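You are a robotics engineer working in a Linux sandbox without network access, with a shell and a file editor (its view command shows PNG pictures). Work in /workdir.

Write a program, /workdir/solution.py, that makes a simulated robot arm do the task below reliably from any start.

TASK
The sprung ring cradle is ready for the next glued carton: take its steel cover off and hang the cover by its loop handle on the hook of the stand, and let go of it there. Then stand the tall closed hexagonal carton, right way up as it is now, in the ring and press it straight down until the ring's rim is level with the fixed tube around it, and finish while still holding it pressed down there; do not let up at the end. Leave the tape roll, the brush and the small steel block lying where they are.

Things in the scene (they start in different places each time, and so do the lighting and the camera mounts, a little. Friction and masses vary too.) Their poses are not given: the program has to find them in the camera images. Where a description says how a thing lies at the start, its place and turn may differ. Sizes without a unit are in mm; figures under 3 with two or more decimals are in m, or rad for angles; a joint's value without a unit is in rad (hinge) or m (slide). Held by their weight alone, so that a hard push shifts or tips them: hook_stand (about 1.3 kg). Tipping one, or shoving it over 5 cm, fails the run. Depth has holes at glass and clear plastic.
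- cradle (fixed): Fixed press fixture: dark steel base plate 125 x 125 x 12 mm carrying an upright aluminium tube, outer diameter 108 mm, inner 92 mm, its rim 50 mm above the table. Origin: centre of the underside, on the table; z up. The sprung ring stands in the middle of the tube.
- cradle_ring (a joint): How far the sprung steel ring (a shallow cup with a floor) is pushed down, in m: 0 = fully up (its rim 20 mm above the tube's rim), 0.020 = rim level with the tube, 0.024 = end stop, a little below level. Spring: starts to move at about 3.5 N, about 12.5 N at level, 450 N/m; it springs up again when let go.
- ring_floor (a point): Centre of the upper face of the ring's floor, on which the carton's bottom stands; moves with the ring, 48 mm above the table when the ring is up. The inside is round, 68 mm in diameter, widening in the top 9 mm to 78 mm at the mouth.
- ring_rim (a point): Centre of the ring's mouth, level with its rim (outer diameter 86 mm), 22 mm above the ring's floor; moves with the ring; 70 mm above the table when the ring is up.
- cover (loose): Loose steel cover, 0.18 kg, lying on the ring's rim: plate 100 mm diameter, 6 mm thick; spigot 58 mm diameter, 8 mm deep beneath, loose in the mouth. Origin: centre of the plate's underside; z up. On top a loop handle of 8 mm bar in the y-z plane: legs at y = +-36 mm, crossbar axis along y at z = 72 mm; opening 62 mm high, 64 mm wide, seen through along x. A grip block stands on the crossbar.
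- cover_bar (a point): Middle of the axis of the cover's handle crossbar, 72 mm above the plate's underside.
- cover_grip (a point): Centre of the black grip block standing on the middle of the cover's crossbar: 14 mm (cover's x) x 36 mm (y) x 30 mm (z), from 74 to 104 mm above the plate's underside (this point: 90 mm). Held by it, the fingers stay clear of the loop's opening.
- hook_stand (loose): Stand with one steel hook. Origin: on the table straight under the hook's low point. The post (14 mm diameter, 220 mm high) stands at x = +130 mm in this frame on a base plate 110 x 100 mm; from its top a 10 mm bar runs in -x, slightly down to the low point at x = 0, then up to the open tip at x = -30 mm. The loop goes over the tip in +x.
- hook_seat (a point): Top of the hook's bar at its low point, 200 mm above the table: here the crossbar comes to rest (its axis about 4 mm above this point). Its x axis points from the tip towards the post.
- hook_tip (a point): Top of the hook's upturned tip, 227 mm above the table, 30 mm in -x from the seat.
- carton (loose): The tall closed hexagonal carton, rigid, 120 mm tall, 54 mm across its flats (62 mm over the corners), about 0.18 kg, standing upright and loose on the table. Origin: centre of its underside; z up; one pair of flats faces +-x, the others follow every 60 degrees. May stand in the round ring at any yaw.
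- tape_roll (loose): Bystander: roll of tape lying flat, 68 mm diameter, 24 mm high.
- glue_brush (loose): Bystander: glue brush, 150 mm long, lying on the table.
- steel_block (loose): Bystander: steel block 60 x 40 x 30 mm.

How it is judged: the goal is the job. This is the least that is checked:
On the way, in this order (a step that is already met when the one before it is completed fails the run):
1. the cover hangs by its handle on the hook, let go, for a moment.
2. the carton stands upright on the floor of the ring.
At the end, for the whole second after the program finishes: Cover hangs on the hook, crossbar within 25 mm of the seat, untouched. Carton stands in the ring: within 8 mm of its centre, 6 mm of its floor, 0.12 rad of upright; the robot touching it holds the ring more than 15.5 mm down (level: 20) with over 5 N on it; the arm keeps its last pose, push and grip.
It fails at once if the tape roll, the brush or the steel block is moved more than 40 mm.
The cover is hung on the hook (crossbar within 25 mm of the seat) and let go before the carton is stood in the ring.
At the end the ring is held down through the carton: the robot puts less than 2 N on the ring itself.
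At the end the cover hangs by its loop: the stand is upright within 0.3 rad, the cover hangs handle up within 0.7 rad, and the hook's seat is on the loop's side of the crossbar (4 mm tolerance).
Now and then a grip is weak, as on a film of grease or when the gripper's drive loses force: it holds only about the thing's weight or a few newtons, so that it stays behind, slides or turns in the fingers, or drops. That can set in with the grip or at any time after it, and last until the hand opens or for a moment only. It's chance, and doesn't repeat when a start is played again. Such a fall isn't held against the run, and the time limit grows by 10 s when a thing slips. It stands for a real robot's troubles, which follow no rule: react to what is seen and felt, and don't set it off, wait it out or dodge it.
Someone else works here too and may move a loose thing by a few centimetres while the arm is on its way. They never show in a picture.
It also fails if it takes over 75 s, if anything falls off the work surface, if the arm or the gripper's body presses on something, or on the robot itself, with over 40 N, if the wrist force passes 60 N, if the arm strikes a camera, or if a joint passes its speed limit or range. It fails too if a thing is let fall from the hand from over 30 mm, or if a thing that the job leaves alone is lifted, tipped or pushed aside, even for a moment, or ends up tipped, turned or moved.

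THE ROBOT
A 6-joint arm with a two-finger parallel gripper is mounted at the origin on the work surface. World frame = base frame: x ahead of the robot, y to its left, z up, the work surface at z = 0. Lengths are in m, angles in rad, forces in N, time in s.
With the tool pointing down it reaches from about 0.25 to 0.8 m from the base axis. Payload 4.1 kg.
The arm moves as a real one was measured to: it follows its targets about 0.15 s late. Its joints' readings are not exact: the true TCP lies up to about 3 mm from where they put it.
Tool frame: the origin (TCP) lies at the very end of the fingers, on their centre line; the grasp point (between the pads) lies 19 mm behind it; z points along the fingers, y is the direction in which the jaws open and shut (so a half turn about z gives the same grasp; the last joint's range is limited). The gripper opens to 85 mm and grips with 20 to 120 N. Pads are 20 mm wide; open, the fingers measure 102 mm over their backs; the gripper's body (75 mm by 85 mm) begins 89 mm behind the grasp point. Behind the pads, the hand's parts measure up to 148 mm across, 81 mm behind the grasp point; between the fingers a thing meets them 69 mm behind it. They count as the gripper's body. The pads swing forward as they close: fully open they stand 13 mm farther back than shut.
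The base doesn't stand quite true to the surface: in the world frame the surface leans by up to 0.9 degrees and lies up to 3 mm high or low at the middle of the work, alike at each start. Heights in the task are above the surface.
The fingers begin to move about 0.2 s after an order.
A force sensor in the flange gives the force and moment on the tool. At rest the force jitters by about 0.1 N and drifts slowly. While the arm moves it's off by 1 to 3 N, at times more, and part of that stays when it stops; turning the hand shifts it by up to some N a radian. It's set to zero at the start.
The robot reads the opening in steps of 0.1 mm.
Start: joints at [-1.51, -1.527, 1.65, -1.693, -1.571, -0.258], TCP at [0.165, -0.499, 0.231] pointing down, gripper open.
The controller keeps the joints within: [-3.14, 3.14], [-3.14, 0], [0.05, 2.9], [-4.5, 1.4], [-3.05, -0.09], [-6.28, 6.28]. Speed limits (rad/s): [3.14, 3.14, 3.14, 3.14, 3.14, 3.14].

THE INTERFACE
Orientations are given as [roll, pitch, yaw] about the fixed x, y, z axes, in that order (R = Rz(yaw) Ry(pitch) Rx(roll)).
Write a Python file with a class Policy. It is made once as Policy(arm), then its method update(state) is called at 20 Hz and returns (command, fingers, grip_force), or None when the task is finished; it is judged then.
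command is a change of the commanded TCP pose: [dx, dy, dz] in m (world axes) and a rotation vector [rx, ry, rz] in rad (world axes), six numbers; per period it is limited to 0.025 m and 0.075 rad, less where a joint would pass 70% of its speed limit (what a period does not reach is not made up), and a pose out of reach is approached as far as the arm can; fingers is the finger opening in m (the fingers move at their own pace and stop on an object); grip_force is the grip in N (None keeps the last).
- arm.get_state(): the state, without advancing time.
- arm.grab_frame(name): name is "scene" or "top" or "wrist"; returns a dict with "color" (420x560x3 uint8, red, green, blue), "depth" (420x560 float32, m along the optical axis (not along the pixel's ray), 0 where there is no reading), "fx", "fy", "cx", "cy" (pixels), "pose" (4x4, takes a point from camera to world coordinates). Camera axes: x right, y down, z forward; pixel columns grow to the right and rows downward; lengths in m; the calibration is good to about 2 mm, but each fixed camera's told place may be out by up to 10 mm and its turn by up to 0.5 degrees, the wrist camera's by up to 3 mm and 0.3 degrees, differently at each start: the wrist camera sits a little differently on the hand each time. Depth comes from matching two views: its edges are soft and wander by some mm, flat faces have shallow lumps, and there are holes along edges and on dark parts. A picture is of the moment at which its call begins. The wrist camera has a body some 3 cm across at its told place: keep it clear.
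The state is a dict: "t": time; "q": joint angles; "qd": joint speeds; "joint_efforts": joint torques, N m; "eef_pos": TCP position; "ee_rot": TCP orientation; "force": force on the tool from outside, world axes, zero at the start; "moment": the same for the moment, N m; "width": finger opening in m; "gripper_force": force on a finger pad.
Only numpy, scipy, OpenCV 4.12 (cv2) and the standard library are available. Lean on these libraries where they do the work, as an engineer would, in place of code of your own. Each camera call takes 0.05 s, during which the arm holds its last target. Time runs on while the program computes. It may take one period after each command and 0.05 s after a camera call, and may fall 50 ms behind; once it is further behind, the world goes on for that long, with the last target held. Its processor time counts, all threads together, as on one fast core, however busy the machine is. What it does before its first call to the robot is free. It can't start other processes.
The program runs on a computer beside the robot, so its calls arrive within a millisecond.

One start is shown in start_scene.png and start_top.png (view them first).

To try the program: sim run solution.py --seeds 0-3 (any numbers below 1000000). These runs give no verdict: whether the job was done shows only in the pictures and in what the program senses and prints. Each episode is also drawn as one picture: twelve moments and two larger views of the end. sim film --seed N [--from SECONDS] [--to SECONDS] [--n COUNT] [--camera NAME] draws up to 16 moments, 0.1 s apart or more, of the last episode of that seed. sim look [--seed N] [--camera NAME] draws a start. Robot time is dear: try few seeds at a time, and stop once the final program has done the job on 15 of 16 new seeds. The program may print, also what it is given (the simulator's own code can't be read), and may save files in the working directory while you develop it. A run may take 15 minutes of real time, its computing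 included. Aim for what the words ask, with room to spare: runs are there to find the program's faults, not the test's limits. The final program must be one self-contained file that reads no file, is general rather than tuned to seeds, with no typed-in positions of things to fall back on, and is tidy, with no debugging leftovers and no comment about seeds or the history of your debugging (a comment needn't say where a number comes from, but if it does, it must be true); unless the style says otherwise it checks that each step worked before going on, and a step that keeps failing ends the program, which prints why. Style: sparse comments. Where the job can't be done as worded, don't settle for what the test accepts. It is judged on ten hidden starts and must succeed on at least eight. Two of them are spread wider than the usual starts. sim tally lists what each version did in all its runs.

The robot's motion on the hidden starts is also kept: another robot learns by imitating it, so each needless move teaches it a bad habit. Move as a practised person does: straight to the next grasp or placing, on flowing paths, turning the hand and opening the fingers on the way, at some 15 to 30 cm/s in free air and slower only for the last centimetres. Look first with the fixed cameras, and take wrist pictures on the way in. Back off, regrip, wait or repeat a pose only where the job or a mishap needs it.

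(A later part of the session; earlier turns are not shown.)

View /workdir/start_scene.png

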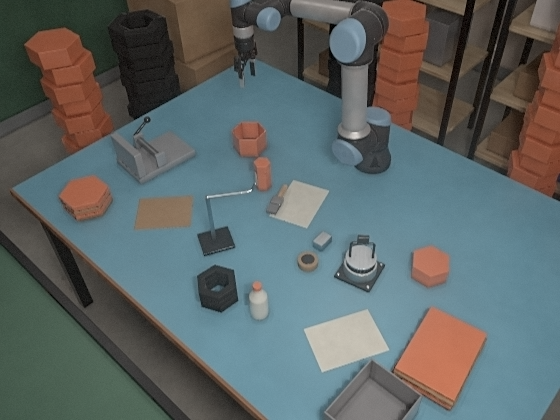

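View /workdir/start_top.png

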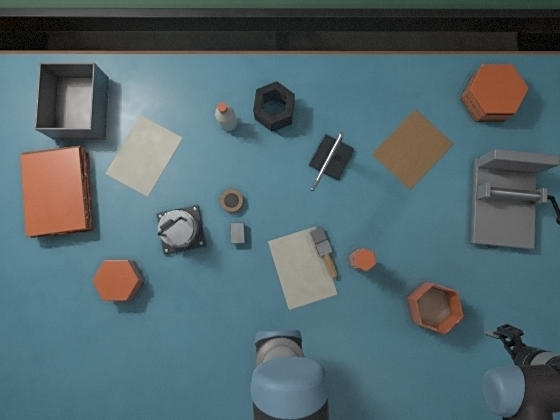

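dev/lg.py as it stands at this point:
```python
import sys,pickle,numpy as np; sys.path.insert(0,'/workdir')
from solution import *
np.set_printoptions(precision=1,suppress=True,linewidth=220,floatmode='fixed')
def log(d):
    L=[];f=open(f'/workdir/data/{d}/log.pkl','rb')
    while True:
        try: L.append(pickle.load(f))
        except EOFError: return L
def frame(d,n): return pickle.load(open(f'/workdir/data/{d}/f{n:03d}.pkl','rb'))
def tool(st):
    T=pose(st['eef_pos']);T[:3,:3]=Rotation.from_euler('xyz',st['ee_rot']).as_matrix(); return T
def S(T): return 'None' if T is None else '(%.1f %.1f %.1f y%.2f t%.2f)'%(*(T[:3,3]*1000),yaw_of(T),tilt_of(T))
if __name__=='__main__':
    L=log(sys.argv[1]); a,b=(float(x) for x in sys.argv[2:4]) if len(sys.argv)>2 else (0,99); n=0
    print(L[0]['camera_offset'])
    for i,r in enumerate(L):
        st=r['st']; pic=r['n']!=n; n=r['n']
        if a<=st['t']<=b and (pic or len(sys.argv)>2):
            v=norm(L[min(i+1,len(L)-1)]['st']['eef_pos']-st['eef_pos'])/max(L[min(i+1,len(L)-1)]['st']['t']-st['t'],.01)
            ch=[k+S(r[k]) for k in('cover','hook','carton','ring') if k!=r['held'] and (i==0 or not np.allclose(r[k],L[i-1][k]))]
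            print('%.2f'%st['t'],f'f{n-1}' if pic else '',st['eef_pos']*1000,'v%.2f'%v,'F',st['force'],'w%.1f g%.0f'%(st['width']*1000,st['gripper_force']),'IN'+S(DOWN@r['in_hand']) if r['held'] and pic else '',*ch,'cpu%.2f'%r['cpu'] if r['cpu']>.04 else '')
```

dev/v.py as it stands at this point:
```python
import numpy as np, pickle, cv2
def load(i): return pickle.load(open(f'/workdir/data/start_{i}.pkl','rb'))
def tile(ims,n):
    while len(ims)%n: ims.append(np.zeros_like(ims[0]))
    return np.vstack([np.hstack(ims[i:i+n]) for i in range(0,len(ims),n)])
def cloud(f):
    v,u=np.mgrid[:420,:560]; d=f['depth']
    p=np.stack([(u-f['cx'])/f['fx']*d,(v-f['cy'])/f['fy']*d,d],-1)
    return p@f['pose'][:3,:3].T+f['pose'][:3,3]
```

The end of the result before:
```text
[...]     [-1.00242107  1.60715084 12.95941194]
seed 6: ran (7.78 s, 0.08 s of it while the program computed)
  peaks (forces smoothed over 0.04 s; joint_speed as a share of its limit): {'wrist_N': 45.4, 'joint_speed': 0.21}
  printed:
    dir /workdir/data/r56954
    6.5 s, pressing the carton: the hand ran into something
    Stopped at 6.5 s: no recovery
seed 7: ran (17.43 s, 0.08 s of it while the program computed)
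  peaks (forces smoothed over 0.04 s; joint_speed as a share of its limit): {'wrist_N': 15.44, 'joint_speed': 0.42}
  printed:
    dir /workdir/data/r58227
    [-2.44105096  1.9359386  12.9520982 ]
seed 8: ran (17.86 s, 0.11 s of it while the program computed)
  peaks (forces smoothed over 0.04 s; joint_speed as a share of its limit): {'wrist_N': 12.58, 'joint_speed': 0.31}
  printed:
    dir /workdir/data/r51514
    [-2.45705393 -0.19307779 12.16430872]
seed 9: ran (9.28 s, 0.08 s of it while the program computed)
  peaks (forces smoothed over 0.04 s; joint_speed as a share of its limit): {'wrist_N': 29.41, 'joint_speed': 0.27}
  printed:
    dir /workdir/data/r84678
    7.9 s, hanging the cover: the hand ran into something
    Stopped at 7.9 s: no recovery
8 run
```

```bash
cd /workdir; python3 dev/lg.py r64483 7 10; python3 dev/lg.py r64436 5.3 10;  python3 dev/lg.py r56954 5 10; python3 dev/lg.py r84678 6.3 10
```

```text
0.003272093783786262
7.00 f16 [ 525.4 -116.2  255.5] v0.28 F [ 1.0  6.9 -2.1] w32.0 g62 IN(-0.2 0.2 -79.7 y0.00 t0.00) 
7.10  [ 522.9 -144.0  256.1] v0.24 F [ 0.5  6.0 -1.7] w32.0 g62  
7.15  [ 521.7 -155.9  256.3] v0.27 F [ 1.0  9.3 -1.7] w32.0 g62  
7.20  [ 520.6 -169.4  256.4] v0.28 F [ 0.3  7.1 -2.3] w32.0 g62  
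7.25  [ 519.4 -183.2  256.2] v0.28 F [ 0.9  6.4 -2.2] w32.0 g62  
7.30 f17 [ 518.2 -197.0  256.0] v0.28 F [ 1.0  6.1 -2.8] w32.0 g62 IN(0.5 -1.8 -79.7 y0.00 t0.01) hook(597.7 -311.5 2.2 y0.41 t0.00) 
7.40  [ 515.8 -225.0  255.0] v0.22 F [ 1.0  4.6 -2.1] w32.0 g62  
7.45  [ 514.5 -236.0  254.5] v0.22 F [ 1.9  7.0 -0.7] w32.0 g62  
7.50  [ 512.8 -246.9  254.1] v0.21 F [ 1.6  5.8 -1.0] w32.0 g62  
7.55  [ 510.4 -256.9  253.7] v0.19 F [ 1.2  5.3 -1.9] w32.0 g62  
7.60 f18 [ 507.2 -265.8  253.4] v0.19 F [ 2.2  6.7 -2.3] w32.0 g62 IN(0.5 -0.2 -79.9 y-0.01 t0.01) hook(596.8 -312.0 2.0 y0.42 t0.00) 
7.70  [ 496.6 -281.1  252.8] v0.15 F [ 0.7  5.3 -1.7] w32.0 g62  
7.75  [ 491.5 -286.8  252.8] v0.15 F [ 1.1  5.8 -0.9] w32.0 g62  
7.80  [ 486.2 -292.5  252.8] v0.14 F [ 0.1  6.4 -0.8] w32.0 g62  
7.85  [ 481.6 -297.9  252.9] v0.12 F [-0.1  7.4 -1.9] w32.0 g62  
7.90 f19 [ 478.1 -303.0  252.8] v0.11 F [-0.1  7.1 -1.8] w32.0 g62 IN(0.3 -2.7 -79.7 y0.01 t0.01) hook(595.6 -312.6 2.0 y0.42 t0.00) 
8.00  [ 475.2 -313.4  252.8] v0.09 F [-0.2  7.0 -1.6] w32.0 g62  
8.05  [ 475.7 -317.8  252.8] v0.11 F [-1.1  8.2 -2.4] w32.0 g62  
8.10  [ 478.3 -322.7  252.9] v0.13 F [-1.0  7.1 -1.5] w32.0 g62  
8.15  [ 483.0 -327.6  253.0] v0.15 F [ 0.1  6.4 -1.6] w32.0 g62  
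8.20 f20 [ 489.0 -332.2  253.0] v0.16 F [-0.4  7.6 -2.6] w32.0 g62 IN(0.1 -1.2 -79.8 y-0.01 t0.01) hook(596.7 -312.3 2.1 y0.43 t0.00) 
8.30  [ 503.7 -338.5  252.8] v0.14 F [ 0.1  6.8 -1.4] w32.0 g62  
8.35  [ 510.7 -339.7  252.7] v0.17 F [-1.4  6.0 -2.0] w32.0 g62  
8.40  [ 519.3 -339.6  252.7] v0.19 F [ 0.5  5.8 -1.5] w32.0 g62  
8.45  [ 528.7 -337.9  252.8] v0.20 F [ 0.9  6.2 -2.2] w32.0 g62  
8.50 f21 [ 538.5 -335.0  252.8] v0.20 F [ 0.4  6.3 -2.3] w32.0 g62 IN(0.3 -0.5 -79.8 y-0.01 t0.01) 
8.60  [ 557.5 -327.9  252.7] v0.15 F [ 0.9  8.4 -2.5] w32.0 g62  
8.65  [ 564.6 -325.1  252.7] v0.15 F [ 0.1  6.8 -2.0] w32.0 g62  
8.70  [ 571.5 -322.5  252.5] v0.13 F [ 0.7  6.7 -2.1] w32.0 g62  
8.75  [ 577.7 -320.1  252.0] v0.12 F [ 1.1  6.9 -1.3] w32.0 g62  
8.80 f22 [ 583.2 -318.0  250.6] v0.12 F [ 0.6  6.5 -1.1] w32.0 g62 IN(0.4 -1.1 -79.9 y-0.01 t0.02) 
8.90  [ 591.9 -314.4  244.0] v0.09 F [ 0.7  6.7 -2.5] w32.0 g62  
8.95  [ 594.6 -313.2  240.3] v0.10 F [ 0.5  7.0 -1.6] w32.0 g62  
9.00  [ 596.5 -312.3  236.0] v0.09 F [ 0.9  6.6 -1.7] w32.0 g62  
9.05  [ 597.8 -311.5  231.6] v0.08 F [ 1.5  6.9 -1.9] w32.0 g62  
9.10 f23 [ 598.6 -311.1  227.6] v0.06 F [ 0.5  6.5 -1.9] w32.0 g62 IN(-0.0 -1.4 -79.8 y-0.00 t0.01) 
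9.20  [ 599.3 -310.6  221.5] v0.03 F [ 1.0  7.2 -1.6] w32.0 g62  
9.25  [ 599.4 -310.7  220.1] v0.00 F [-3.7  8.1 16.8] w32.0 g63  
0.0010440222116414322
5.36  [526.6 128.9 232.8] v0.24 F [ 3.4  0.2 -1.0] w32.2 g62  
5.41  [518.9 136.7 237.1] v0.26 F [ 5.2 -2.1 -2.6] w32.2 g62  
5.46  [510.1 145.6 241.2] v0.27 F [ 4.4 -2.1 -1.9] w32.2 g62  
5.51  [501.1 154.8 245.1] v0.27 F [ 4.8 -1.0 -1.7] w32.2 g62  
5.56 f13 [491.9 164.2 248.4] v0.28 F [ 5.6 -1.4 -1.8] w32.2 g62 IN(0.2 -0.7 -79.6 y0.00 t0.01) hook(489.5 282.2 -7.7 y0.14 t0.00) 
5.66  [472.9 183.9 253.3] v0.24 F [ 3.8 -0.0 -0.8] w32.2 g62  
5.71  [465.0 193.1 253.9] v0.28 F [ 5.5 -2.6  0.4] w32.2 g62  
5.76  [456.3 204.0 253.2] v0.27 F [ 5.2 -1.3 -0.7] w32.2 g62  
5.81  [447.8 214.6 251.9] v0.25 F [ 4.8 -0.8 -0.5] w32.2 g62  
5.86 f14 [440.0 224.2 250.5] v0.21 F [ 3.9 -1.6 -1.8] w32.2 g62 IN(0.5 -0.9 -79.6 y0.02 t0.01) hook(490.2 283.5 -7.2 y0.13 t0.00) 
5.96  [427.2 240.1 247.7] v0.14 F [ 3.5 -0.7 -2.0] w32.2 g62  
6.01  [423.0 245.7 246.8] v0.13 F [ 4.3 -2.0 -2.0] w32.2 g62  
6.06  [419.7 251.3 246.0] v0.11 F [ 4.5 -0.9 -2.3] w32.2 g62  
6.11  [417.2 256.3 245.3] v0.09 F [ 3.6 -1.0 -2.0] w32.2 g62  
6.16 f15 [416.0 260.8 244.7] v0.08 F [ 3.5 -1.4 -2.6] w32.2 g62 IN(0.4 -1.4 -79.5 y0.03 t0.01) hook(491.9 279.0 -7.3 y0.22 t0.00) 
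6.26  [418.3 268.1 243.9] v0.08 F [ 3.3 -0.7 -1.6] w32.2 g62  
6.31  [421.5 270.1 243.7] v0.12 F [ 2.2 -1.4 -2.0] w32.2 g62  
6.36  [427.3 271.3 243.7] v0.15 F [ 2.0 -1.2 -1.8] w32.2 g62  
6.41  [434.8 272.3 243.6] v0.17 F [ 4.5 -1.0 -2.0] w32.2 g62  
6.46 f16 [443.2 273.4 243.6] v0.17 F [ 3.2 -1.5 -2.5] w32.2 g62 IN(0.6 -0.5 -79.5 y-0.01 t0.01) 
6.56  [459.9 275.3 243.3] v0.13 F [ 5.3 -0.5 -1.5] w32.2 g62  
6.61  [466.2 276.1 243.0] v0.12 F [ 4.0 -1.0 -1.4] w32.2 g62  
6.66  [472.4 276.8 242.3] v0.12 F [ 4.0 -1.2 -1.0] w32.2 g62  
6.71  [478.0 277.4 240.8] v0.11 F [ 4.5 -1.1 -0.9] w32.2 g62  
6.76 f17 [482.9 278.0 238.1] v0.11 F [ 4.5 -0.3 -1.3] w32.2 g62 IN(0.3 -0.8 -79.6 y-0.00 t0.02) 
6.86  [489.7 278.7 229.7] v0.09 F [ 4.5 -0.8 -2.1] w32.2 g62  
6.91  [491.6 279.0 225.8] v0.08 F [ 5.1 -0.3 -1.1] w32.2 g62  
6.96  [493.0 279.2 221.8] v0.08 F [ 5.1 -1.2 -0.9] w32.2 g62  
7.01  [493.9 279.3 217.9] v0.07 F [ 5.1 -0.7 -1.3] w32.2 g62  
7.06 f18 [494.4 279.4 214.5] v0.05 F [ 4.7 -1.2 -1.2] w32.2 g62 IN(0.3 -2.2 -79.6 y0.01 t0.01) 
7.16  [495.0 279.6 210.0] v0.00 F [-2.0 -3.5 23.4] w32.2 g64  
0.0003100008062240159
5.03  [402.8 -10.1 257.8] v0.09 F [-4.4 -0.3 -1.4] w31.6 g63  
5.08  [404.2  -5.9 256.2] v0.10 F [-4.6 -1.0 -1.9] w31.6 g63  
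5.13  [407.0  -1.9 254.7] v0.10 F [-4.3 -0.3 -2.5] w31.6 g63  
5.18  [411.0   0.9 253.6] v0.11 F [-5.6 -0.3 -2.3] w31.6 g63  
5.23 f16 [416.2   2.2 253.0] v0.15 F [-5.8  0.2 -2.6] w31.6 g63 IN(0.2 -0.5 -79.7 y0.01 t0.01) hook(482.2 -13.9 1.1 y-0.15 t0.00) 
5.33  [431.0   1.3 252.5] v0.15 F [-4.4  0.3 -2.5] w31.6 g63  
5.38  [438.1  -0.2 252.3] v0.16 F [-4.2  0.2 -2.0] w31.6 g63  
5.43  [445.9  -2.4 252.2] v0.16 F [-3.6 -0.3 -1.9] w31.6 g63  
5.48  [453.3  -4.7 252.0] v0.14 F [-3.1 -1.1 -1.1] w31.6 g63  
5.53 f17 [460.0  -6.8 251.6] v0.12 F [-4.3 -0.2 -0.4] w31.6 g63 IN(-0.1 -0.7 -79.7 y-0.00 t0.01) 
5.63  [471.2 -10.2 248.3] v0.10 F [-3.3 -0.2 -0.9] w31.6 g63  
5.68  [475.3 -11.4 245.7] v0.11 F [-4.5 -0.6  0.2] w31.6 g63  
5.73  [478.8 -12.3 241.5] v0.11 F [-4.3 -0.5 -0.7] w31.6 g63  
5.78  [481.3 -13.0 236.8] v0.10 F [-5.0 -1.0 -1.0] w31.6 g63  
5.83 f18 [483.1 -13.4 232.3] v0.08 F [-4.3 -0.9 -1.4] w31.6 g63 IN(0.1 -0.3 -79.9 y-0.01 t0.01) 
5.93  [484.8 -13.8 224.5] v0.05 F [-4.3 -0.5 -1.5] w31.6 g63  
5.98  [485.2 -13.9 221.9] v0.05 F [-4.2 -0.2 -1.4] w31.6 g63  
6.03  [485.4 -14.0 219.5] v0.02 F [-5.0  0.1  2.5] w31.6 g63  
6.08  [485.7 -14.1 218.4] v0.01 F [-12.3   1.7  28.5] w31.6 g66  
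6.13  [486.0 -14.2 218.2] v0.00 F [-15.4   2.7  37.2] w31.6 g66  cover(485.6 -14.4 135.1 y-0.15 t0.01) 
6.18  [486.1 -14.3 218.0] v0.00 F [-17.0   2.8  41.1] w31.6 g67  
6.23  [486.2 -14.3 217.9] v0.00 F [-17.3   3.1  42.9] w31.6 g67  
6.28  [486.2 -14.3 217.9] v0.00 F [-17.6   3.0  44.1] w31.6 g67  
6.33  [486.2 -14.3 217.9] v0.01 F [-17.9   3.2  44.2] w31.6 g67  
6.38  [486.1 -14.3 217.3] v0.03 F [-5.0  0.1  1.2] w37.6 g0  
6.43  [485.6 -14.1 215.7] v0.01 F [-4.6 -0.6  0.1] w44.9 g0  
6.48  [485.5 -14.1 215.2] v0.00 F [-4.4 -0.8  0.2] w52.5 g0  carton(553.6 414.5 0.0 y-0.15 t0.00) 
-0.00019046048326621517
6.33  [461.1 295.7 253.3] v0.26 F [-2.5  3.2 -2.1] w32.4 g62  
6.38  [463.7 308.2 252.8] v0.24 F [-2.6  3.3 -3.0] w32.4 g62  
6.43 f20 [466.4 319.8 252.3] v0.20 F [-2.2  3.6 -2.3] w32.4 g62 IN(0.4 -1.4 -79.7 y-0.00 t0.01) hook(532.8 386.8 -3.3 y0.36 t0.00) 
6.53  [472.1 338.9 251.5] v0.13 F [-1.4  5.2 -2.7] w32.4 g62  
6.58  [474.2 345.3 251.8] v0.12 F [-2.3  3.9 -3.4] w32.4 g62  
6.63  [476.0 350.6 253.8] v0.12 F [-1.8  4.6 -3.2] w32.4 g62  
6.68  [477.4 354.8 257.7] v0.13 F [-2.1  3.9 -3.9] w32.4 g62  
6.73 f21 [478.4 357.9 263.5] v0.18 F [-2.1  3.3 -4.0] w32.4 g62 IN(0.5 -1.3 -79.8 y-0.01 t0.01) hook(535.1 383.4 -3.3 y0.43 t0.00) 
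6.83  [479.1 362.1 281.4] v0.19 F [-3.3  3.3 -2.5] w32.4 g62  
6.88  [478.8 362.7 291.0] v0.24 F [-4.1  2.6 -6.1] w32.4 g62  
6.93  [478.8 362.7 303.0] v0.25 F [-3.2  2.3 -3.4] w32.4 g62  
6.98  [478.7 362.4 315.6] v0.24 F [-3.6  3.1 -1.5] w32.4 g62  
7.03 f22 [478.5 362.0 327.7] v0.21 F [-1.8  2.9 -2.2] w32.4 g62 IN(0.6 -1.2 -79.7 y-0.01 t0.01) hook(544.0 395.0 0.1 y0.41 t0.00) 
7.13  [477.2 361.0 348.3] v0.15 F [-2.3  2.8 -1.5] w32.4 g62  
7.18  [477.0 361.5 355.6] v0.15 F [-2.1  1.9 -2.2] w32.4 g62  
7.23  [477.6 362.9 362.7] v0.13 F [-2.2  3.3 -2.3] w32.4 g62  
7.28  [478.4 364.6 368.9] v0.10 F [-2.0  2.6 -2.0] w32.4 g62  
7.33 f23 [478.9 366.0 373.9] v0.05 F [-1.6  2.5 -1.2] w32.4 g62 IN(0.5 -1.6 -79.7 y-0.01 t0.01) 
7.43  [478.2 367.6 379.0] v0.02 F [-2.0  3.3 -1.1] w32.4 g62  
7.48  [477.5 368.0 378.6] v0.07 F [-2.1  2.8 -0.6] w32.4 g62  
7.53  [476.5 368.2 375.5] v0.11 F [-2.1  3.1 -0.8] w32.4 g62  
7.58  [475.2 368.3 370.2] v0.14 F [-2.3  3.0 -0.6] w32.4 g62  
7.63 f24 [473.9 368.1 363.3] v0.20 F [-2.5  3.8 -0.3] w32.4 g62 IN(0.4 -1.4 -79.7 y-0.01 t0.01) hook(539.5 400.2 -1.0 y0.36 t0.00) 
7.73  [470.7 367.6 343.6] v0.20 F [-1.9  2.8 -1.8] w32.4 g62  
7.78  [469.1 367.7 333.6] v0.25 F [-2.1  3.1 -0.1] w32.4 g62  
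7.83  [466.8 368.3 321.4] v0.25 F [-0.9  3.9 -2.5] w32.4 g62  
7.88  [464.5 368.8 308.9] v0.22 F [-2.9  3.3 -3.2] w32.4 g62  
7.93 f25 [462.6 369.3 297.9] v0.00 F [-19.0  -2.2  45.6] w32.4 g66 IN(2.8 -0.6 -79.5 y-0.02 t0.03) hook(536.9 393.0 -4.1 y0.39 t0.00)
```

```bash
cd /workdir; cat > dev/t4.py <<'E'
from lg import *
from v import tile
ims=[]
for d,ns in (('r56954',(15,16,18)),('r64436',(13,15,18)),('r84678',(20,21,22))):
  L=log(d)
  for n in ns:
    name,f,st=frame(d,n); r=[x for x in L if x['n']==n+1][0]
    c=CloseView(f,tool(st),st['width'],r['camera_offset']); Q=apply(inv(r['hook']),c.points)*1000
    im=np.zeros((560,700,3),'u1')
    def px(a,b,o): return (a*3+200).astype(int),(o-b*3).astype(int)
    k=(abs(Q[:,1])<12)&(Q[:,2]>120); u,v=px(Q[k,0],Q[k,2],850); j=(u>=0)&(u<700)&(v>=0)&(v<560); im[v[j],u[j]]=255
    u,v=px(HOOK_AXIS[:,0]*1000,HOOK_AXIS[:,2]*1000+5,850); cv2.polylines(im,[np.c_[u,v]],False,(0,0,255))
    k=(Q[:,2]>180)&(abs(Q[:,1])<20); u,v=px(Q[k,0],Q[k,1],480); j=(u>=0)&(u<700)&(v>=0)&(v<560); im[v[j],u[j]]=(0,255,255); cv2.line(im,(110,480),(590,480),(0,0,255))
    im[:210,420:]=cv2.resize(f['color'][...,::-1],(280,210))*(n==n) if 0 else im[:210,420:]
    im[250:430,440:680]=cv2.resize(f['color'][...,::-1],(240,180))
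    ims.append(im)
cv2.imwrite('/workdir/pics/d.png',tile(ims,3))
E
cd dev; python3 t4.py
```

View /workdir/pics/d.png

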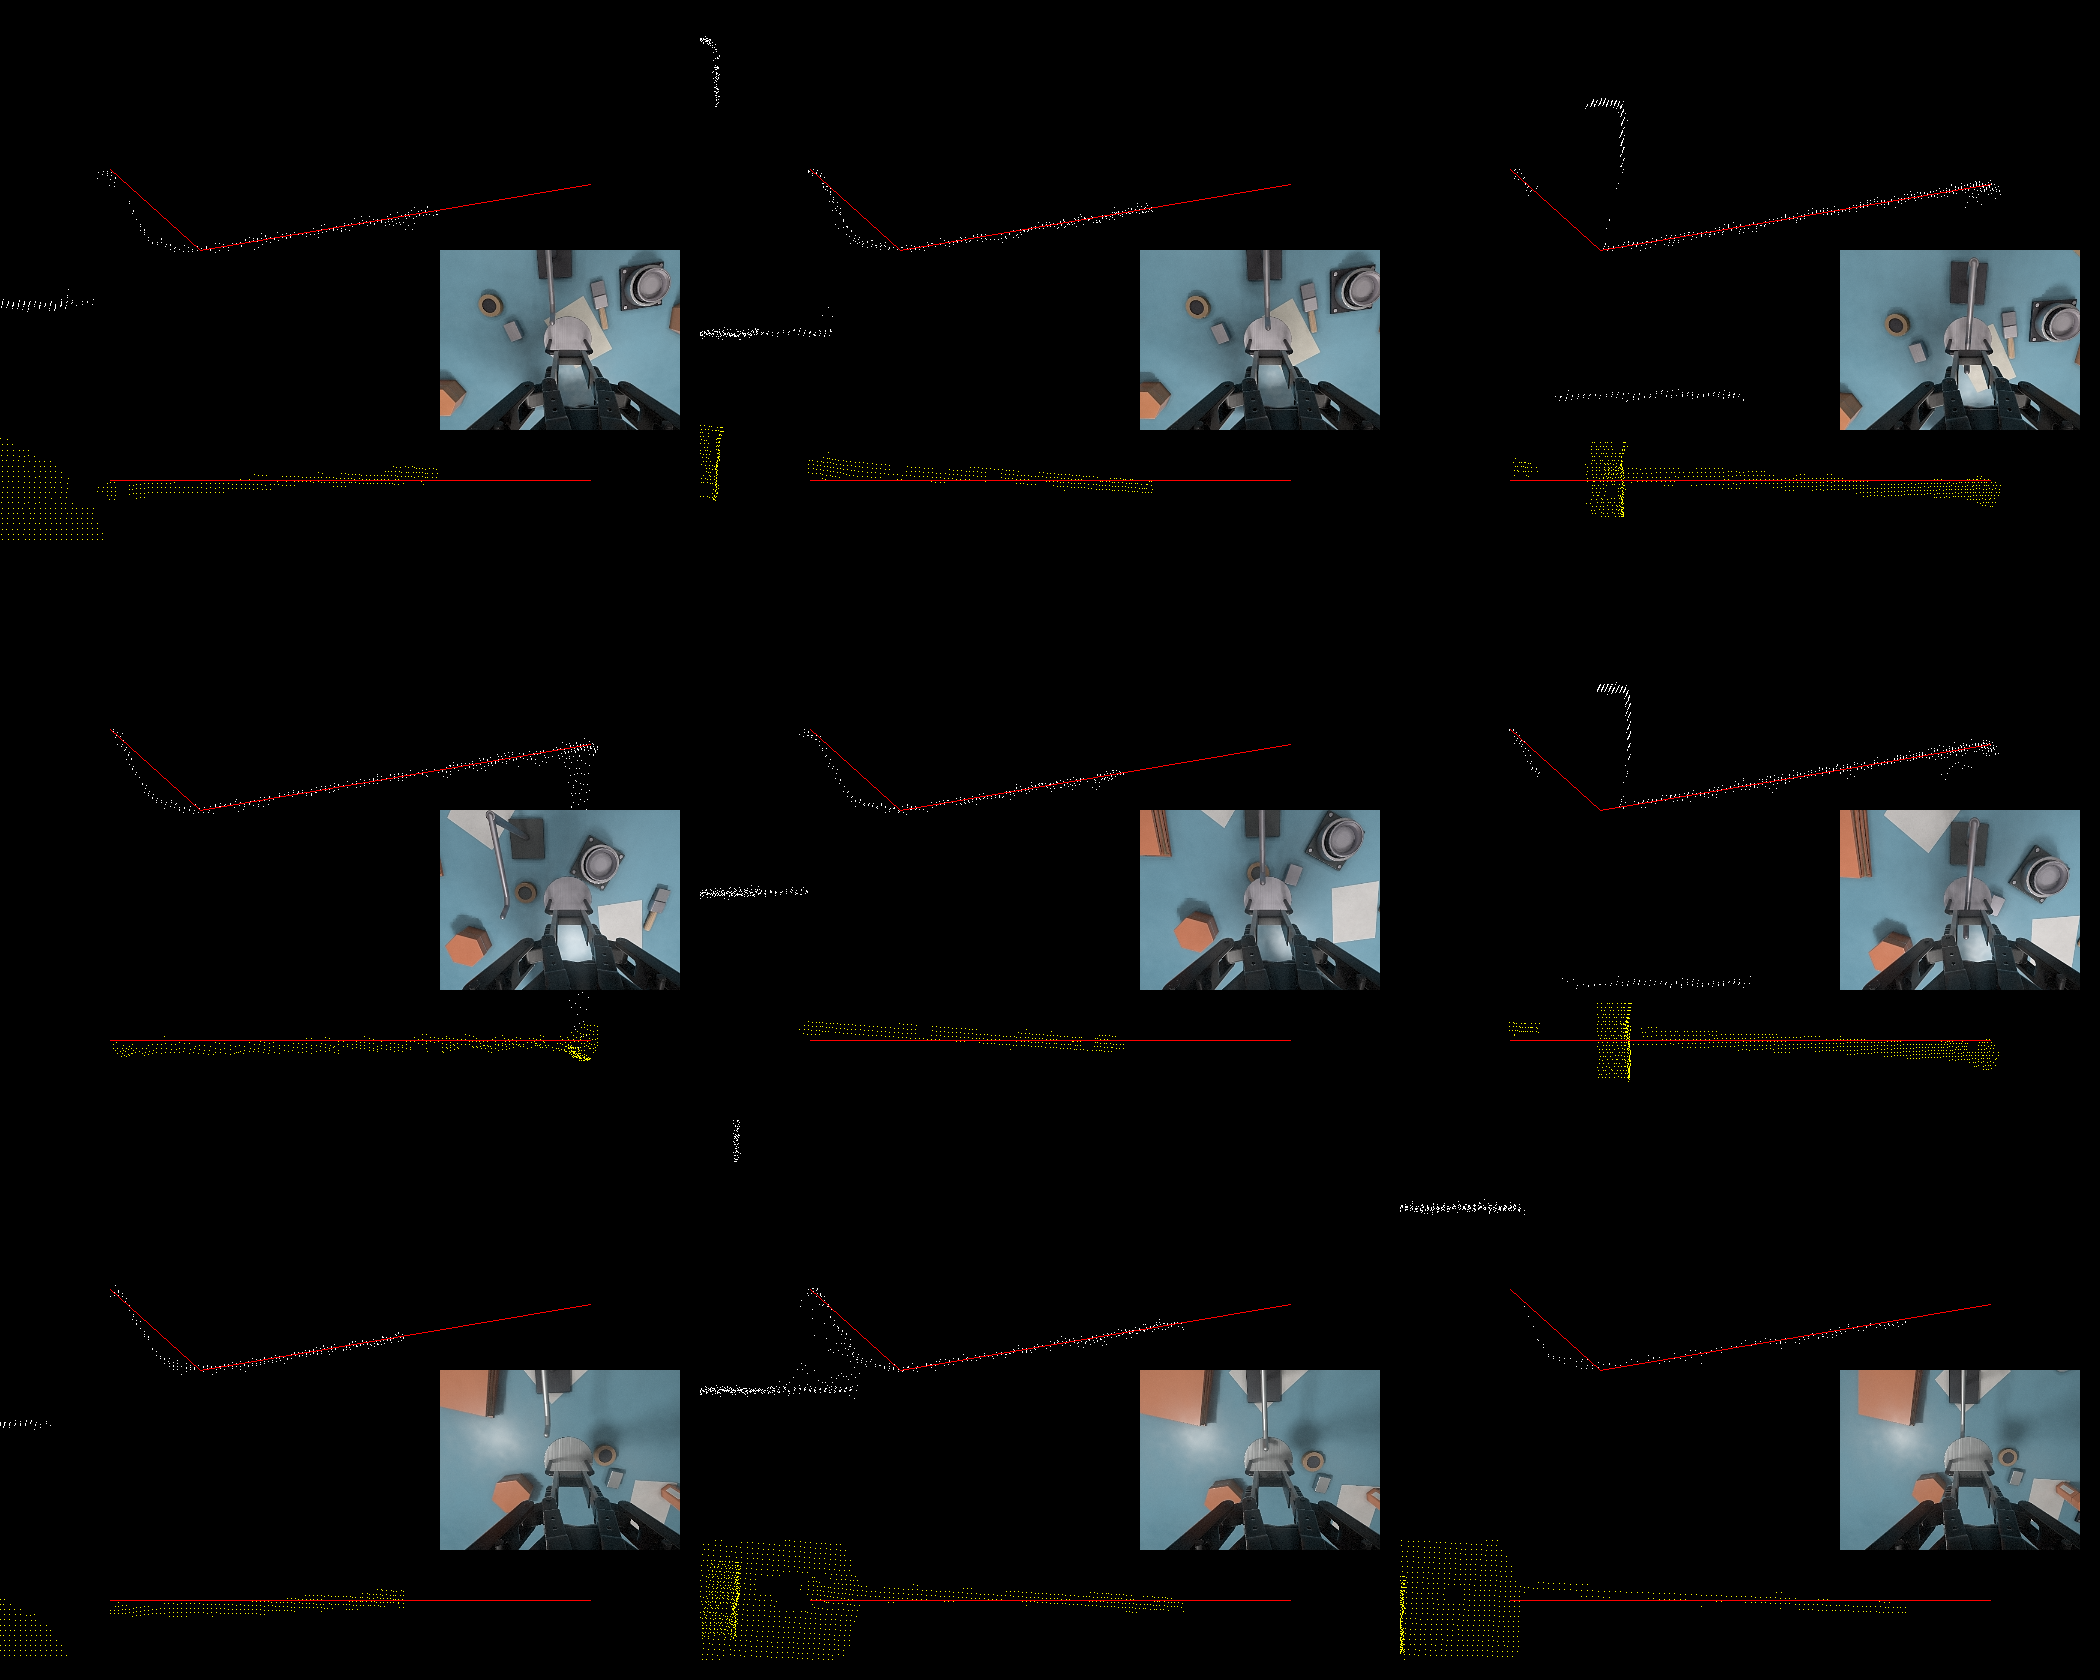

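```bash
cd /workdir/dev; cat > t5.py <<'E'
from lg import *
d='r56954'; L=log(d)
for n in range(7,19):
    name,f,st=frame(d,n); r=[x for x in L if x['n']==n+1][0]
    c=CloseView(f,tool(st),st['width'],r['camera_offset']); Q=apply(inv(tool(st)),c.points)*1000
    k=(np.hypot(Q[:,0],Q[:,1])<45)&(Q[:,2]>50)&(Q[:,2]<100); b=(abs(Q[:,0])<5)&(abs(Q[:,1])<12)&(Q[:,2]<0)
    print(n,round(st['t'],3),round(r['st']['t'],3),st['eef_pos']*1000,r['st']['eef_pos']*1000,(inv(tool(st))@f['pose'])[:3,3]*1000,np.median(Q[k,2]) if k.any() else 0,np.median(Q[b,2]) if b.any() else 0,S(r['in_hand']))
E
python3 t5.py
```

```text
7 1.933 1.933 [ 444.9 -289.1  240.9] [ 444.9 -289.1  240.9] [  80.1  -12.2 -189.0] 63.37701302528143 0 None
8 2.233 2.233 [ 457.5 -278.9  206.6] [ 457.5 -278.9  206.6] [  80.1  -12.2 -189.0] 78.15216436718872 0 None
9 2.533 2.533 [ 459.4 -275.6  172.6] [ 459.4 -275.6  172.6] [  80.1  -12.3 -189.0] 92.31151919757542 -5.272407742761248 None
10 3.433 3.433 [ 460.2 -273.8  162.5] [ 460.2 -273.8  162.5] [  80.1  -12.3 -189.0] 79.64110162795215 -17.902780738072554 (-0.4 0.8 79.7 y-3.14 t3.14)
11 3.733 3.733 [ 460.0 -271.7  195.2] [ 460.0 -271.7  195.2] [  80.1  -12.3 -189.0] 79.70954283571783 -17.98089227584873 (0.6 0.4 79.8 y3.14 t3.13)
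12 4.033 4.033 [ 450.5 -231.2  237.2] [ 450.5 -231.2  237.2] [  80.1  -12.2 -189.0] 79.6384164712539 -17.987879365836875 (0.1 0.2 79.8 y3.13 t3.13)
13 4.333 4.333 [ 434.3 -162.0  272.6] [ 434.3 -162.0  272.6] [  80.1  -12.3 -189.0] 79.59696580153602 -17.883138182924835 (0.2 -2.9 79.8 y-3.14 t3.13)
14 4.633 4.633 [416.3 -82.8 279.9] [416.3 -82.8 279.9] [  80.1  -12.3 -189.0] 79.63681103017805 -17.90886728891175 (0.7 -5.4 79.9 y3.13 t3.13)
15 4.933 4.933 [402.8 -21.6 262.7] [402.8 -21.6 262.7] [  80.1  -12.3 -189.0] 79.63609072592851 -17.810439700024908 (0.4 -0.2 79.8 y-3.14 t3.13)
16 5.233 5.233 [416.2   2.2 253.0] [416.2   2.2 253.0] [  80.1  -12.3 -189.0] 79.63447227489107 -17.95537340481973 (0.2 0.5 79.7 y3.13 t3.13)
17 5.533 5.533 [460.0  -6.8 251.6] [460.0  -6.8 251.6] [  80.1  -12.3 -189.0] 79.52742377103655 -17.84087841376314 (-0.1 0.7 79.7 y-3.14 t3.13)
18 5.833 5.833 [483.1 -13.4 232.3] [483.1 -13.4 232.3] [  80.1  -12.2 -189.0] 79.68561761571425 -17.967739304318194 (0.1 0.3 79.9 y-3.14 t3.13)
```

```bash
cd /workdir/dev; python3 lg.py r25797 | sed -n 17,28p; for d in r92784 r62005 r25797 r95112 r58227 r51514; do python3 lg.py $d | (head -1; grep "g8" | grep -E "ring" | cut -c1-200); done; python3 lg.py r62005 15 20
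cat > t6.py <<'E'
from lg import *
from v import tile
ims=[]
for d in 'r92784 r62005 r25797 r95112 r58227 r51514'.split():
    L=log(d); c=[r for r in L if r['held']=='carton'][0]; k=0
    for n in range(2,c['n']):
        name,f,st=frame(d,n); p=apply(inv(f['pose']),c['carton'][:3,3]+[0,0,.06]); u,v=p[:2]/p[2]*f['fx']+[f['cx'],f['cy']]
        if 60<abs(u-280)<220 and 60<v<260 and k<2 and n%2:
            ims.append(cv2.resize(f['color'][int(v)-60:int(v)+60,int(u)-60:int(u)+60,::-1],None,fx=3,fy=3,interpolation=cv2.INTER_CUBIC)); k+=1
cv2.imwrite('/workdir/pics/d.png',tile(ims,4))
E
python3 t6.py
```

View /workdir/pics/d.png

```text
6.89 f16 [ 494.3 -114.5  254.2] v0.28 F [-1.2  0.9 -3.8] w32.4 g62 IN(0.0 -0.1 -79.7 y0.01 t0.01) 
7.19 f17 [ 494.7 -195.5  254.3] v0.28 F [-1.7  0.8 -3.0] w32.4 g62 IN(0.3 -0.4 -79.7 y0.02 t0.01) hook(564.2 -286.9 2.2 y-0.04 t0.00) 
7.49 f18 [ 492.4 -256.2  251.7] v0.06 F [-0.3 -2.0 -2.5] w32.4 g62 IN(0.5 -0.2 -79.7 y0.01 t0.01) hook(567.8 -288.1 3.4 y-0.04 t0.00) 
7.79 f19 [ 477.6 -246.2  252.7] v0.04 F [-1.7  0.3 -2.7] w32.4 g62 IN(0.5 -0.6 -79.7 y0.02 t0.01) hook(564.3 -287.2 2.5 y-0.04 t0.00) 
8.09 f20 [ 473.0 -264.4  253.2] v0.11 F [-2.2  0.5 -2.4] w32.4 g62 IN(0.5 -0.2 -79.6 y0.02 t0.01) hook(562.6 -287.4 2.1 y-0.03 t0.00) 
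8.39 f21 [ 503.2 -284.3  253.0] v0.18 F [-3.5 -1.3 -1.7] w32.4 g62 IN(0.6 -0.1 -79.7 y0.00 t0.01) 
8.69 f22 [ 548.1 -287.1  250.4] v0.11 F [-1.7  0.4 -1.4] w32.4 g62 IN(0.1 -0.3 -79.5 y0.01 t0.01) 
8.99 f23 [ 564.6 -287.4  227.2] v0.06 F [-0.9 -0.2 -2.4] w32.4 g62 IN(0.4 -0.2 -79.8 y0.01 t0.01) 
9.79 f24 [ 565.7 -287.4  219.2] v0.09 F [-1.9  0.4 -1.4] w64.1 g0  carton(604.7 -84.6 2.1 y-0.50 t0.00) 
10.09 f25 [ 566.7 -286.2  255.2] v0.13 F [-1.5 -0.4 -0.7] w64.1 g0  carton(605.3 -84.4 2.2 y-0.55 t0.00) 
10.39 f26 [ 574.8 -253.0  285.0] v0.23 F [-1.8 -0.2 -0.3] w85.0 g0  carton(604.0 -83.5 2.1 y-0.50 t0.00) 
10.69 f27 [ 586.9 -184.9  281.4] v0.27 F [-1.7 -0.5  1.0] w85.0 g0  carton(604.8 -83.5 2.0 y-0.46 t0.00) 
2.1937288624540585e-07
0.0008304727108289361
0.0009757615368761914
0.00048002765189411253
0.0017142157019249468
0.002132652531602188
0.0008304727108289361
15.00 f37 [627.0  13.0 141.8] v0.05 F [-0.5  1.6 -1.4] w51.5 g83 IN(1.1 -0.8 -75.7 y-0.00 t0.01) 
15.10  [626.9  13.0 136.5] v0.03 F [-1.0  2.1 -1.6] w51.5 g83  
15.15  [627.0  13.0 135.1] v0.03 F [-0.4  1.7 -1.0] w51.5 g83  
15.20  [627.1  13.0 133.8] v0.03 F [ 0.0  1.9 -1.3] w51.5 g83  
15.25  [627.1  13.0 132.4] v0.03 F [-0.2  1.7 -1.4] w51.5 g83  
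15.30  [627.1  13.0 130.8] v0.03 F [-0.1  1.8 -1.1] w51.5 g83  
15.35  [627.1  13.0 129.2] v0.03 F [-0.3  1.8 -1.2] w51.5 g83  
15.40  [627.1  13.0 127.5] v0.03 F [ 0.1  1.4 -0.6] w51.5 g83  
15.45  [627.1  13.0 125.7] v0.03 F [-0.0  1.3 -0.6] w51.5 g83  
15.50  [627.1  13.0 124.0] v0.03 F [-0.4  2.0 -0.9] w51.5 g83  
15.55  [627.2  13.0 122.4] v0.03 F [-1.0  1.9  3.4] w51.5 g84  
15.60  [627.3  13.0 120.8] v0.03 F [-1.5  1.6  4.0] w51.5 g84  
15.65  [627.3  12.9 119.2] v0.03 F [-1.0  1.9  4.4] w51.5 g84  
15.70  [627.4  12.9 117.5] v0.03 F [-1.1  1.6  5.6] w51.5 g84  
15.75  [627.4  12.9 115.9] v0.03 F [-1.8  2.0  6.0] w51.5 g84  
15.80  [627.4  12.9 114.2] v0.03 F [-1.4  2.2  7.1] w51.5 g84  
15.85  [627.5  12.9 112.5] v0.03 F [-1.8  2.1  7.9] w51.5 g84  
15.90  [627.5  12.9 110.8] v0.03 F [-1.4  2.4  8.3] w51.5 g84  
15.95  [627.5  12.9 109.2] v0.03 F [-1.4  1.6  9.2] w51.5 g84  
16.00  [627.6  12.9 107.5] v0.03 F [-2.2  1.3  9.7] w51.5 g84  
16.05  [627.6  12.9 106.0] v0.02 F [-2.0  1.7 10.2] w51.5 g84  
16.10  [627.6  12.8 105.1] v0.01 F [-2.1  1.9 10.4] w51.5 g84  
16.15  [627.6  12.8 104.6] v0.01 F [-2.1  1.6 10.5] w51.5 g84  
16.20  [627.6  12.8 104.4] v0.00 F [-2.1  1.8 10.9] w51.5 g84  
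16.25  [627.6  12.8 104.3] v0.00 F [-2.1  1.6 10.8] w51.5 g84  
16.30  [627.6  12.8 104.2] v0.00 F [-2.0  1.6 11.0] w51.5 g84  
16.35  [627.6  12.8 104.2] v0.00 F [-1.8  1.7 10.9] w51.5 g84  
16.40  [627.6  12.8 104.2] v0.00 F [-1.9  1.7 10.7] w51.5 g84  
16.45  [627.6  12.8 104.1] v0.00 F [-2.2  1.5 10.8] w51.5 g84  
16.50 f38 [627.6  12.8 104.1] v0.00 F [-1.9  1.5 10.7] w51.5 g84 IN(1.1 -1.4 -75.6 y0.00 t0.02)
```

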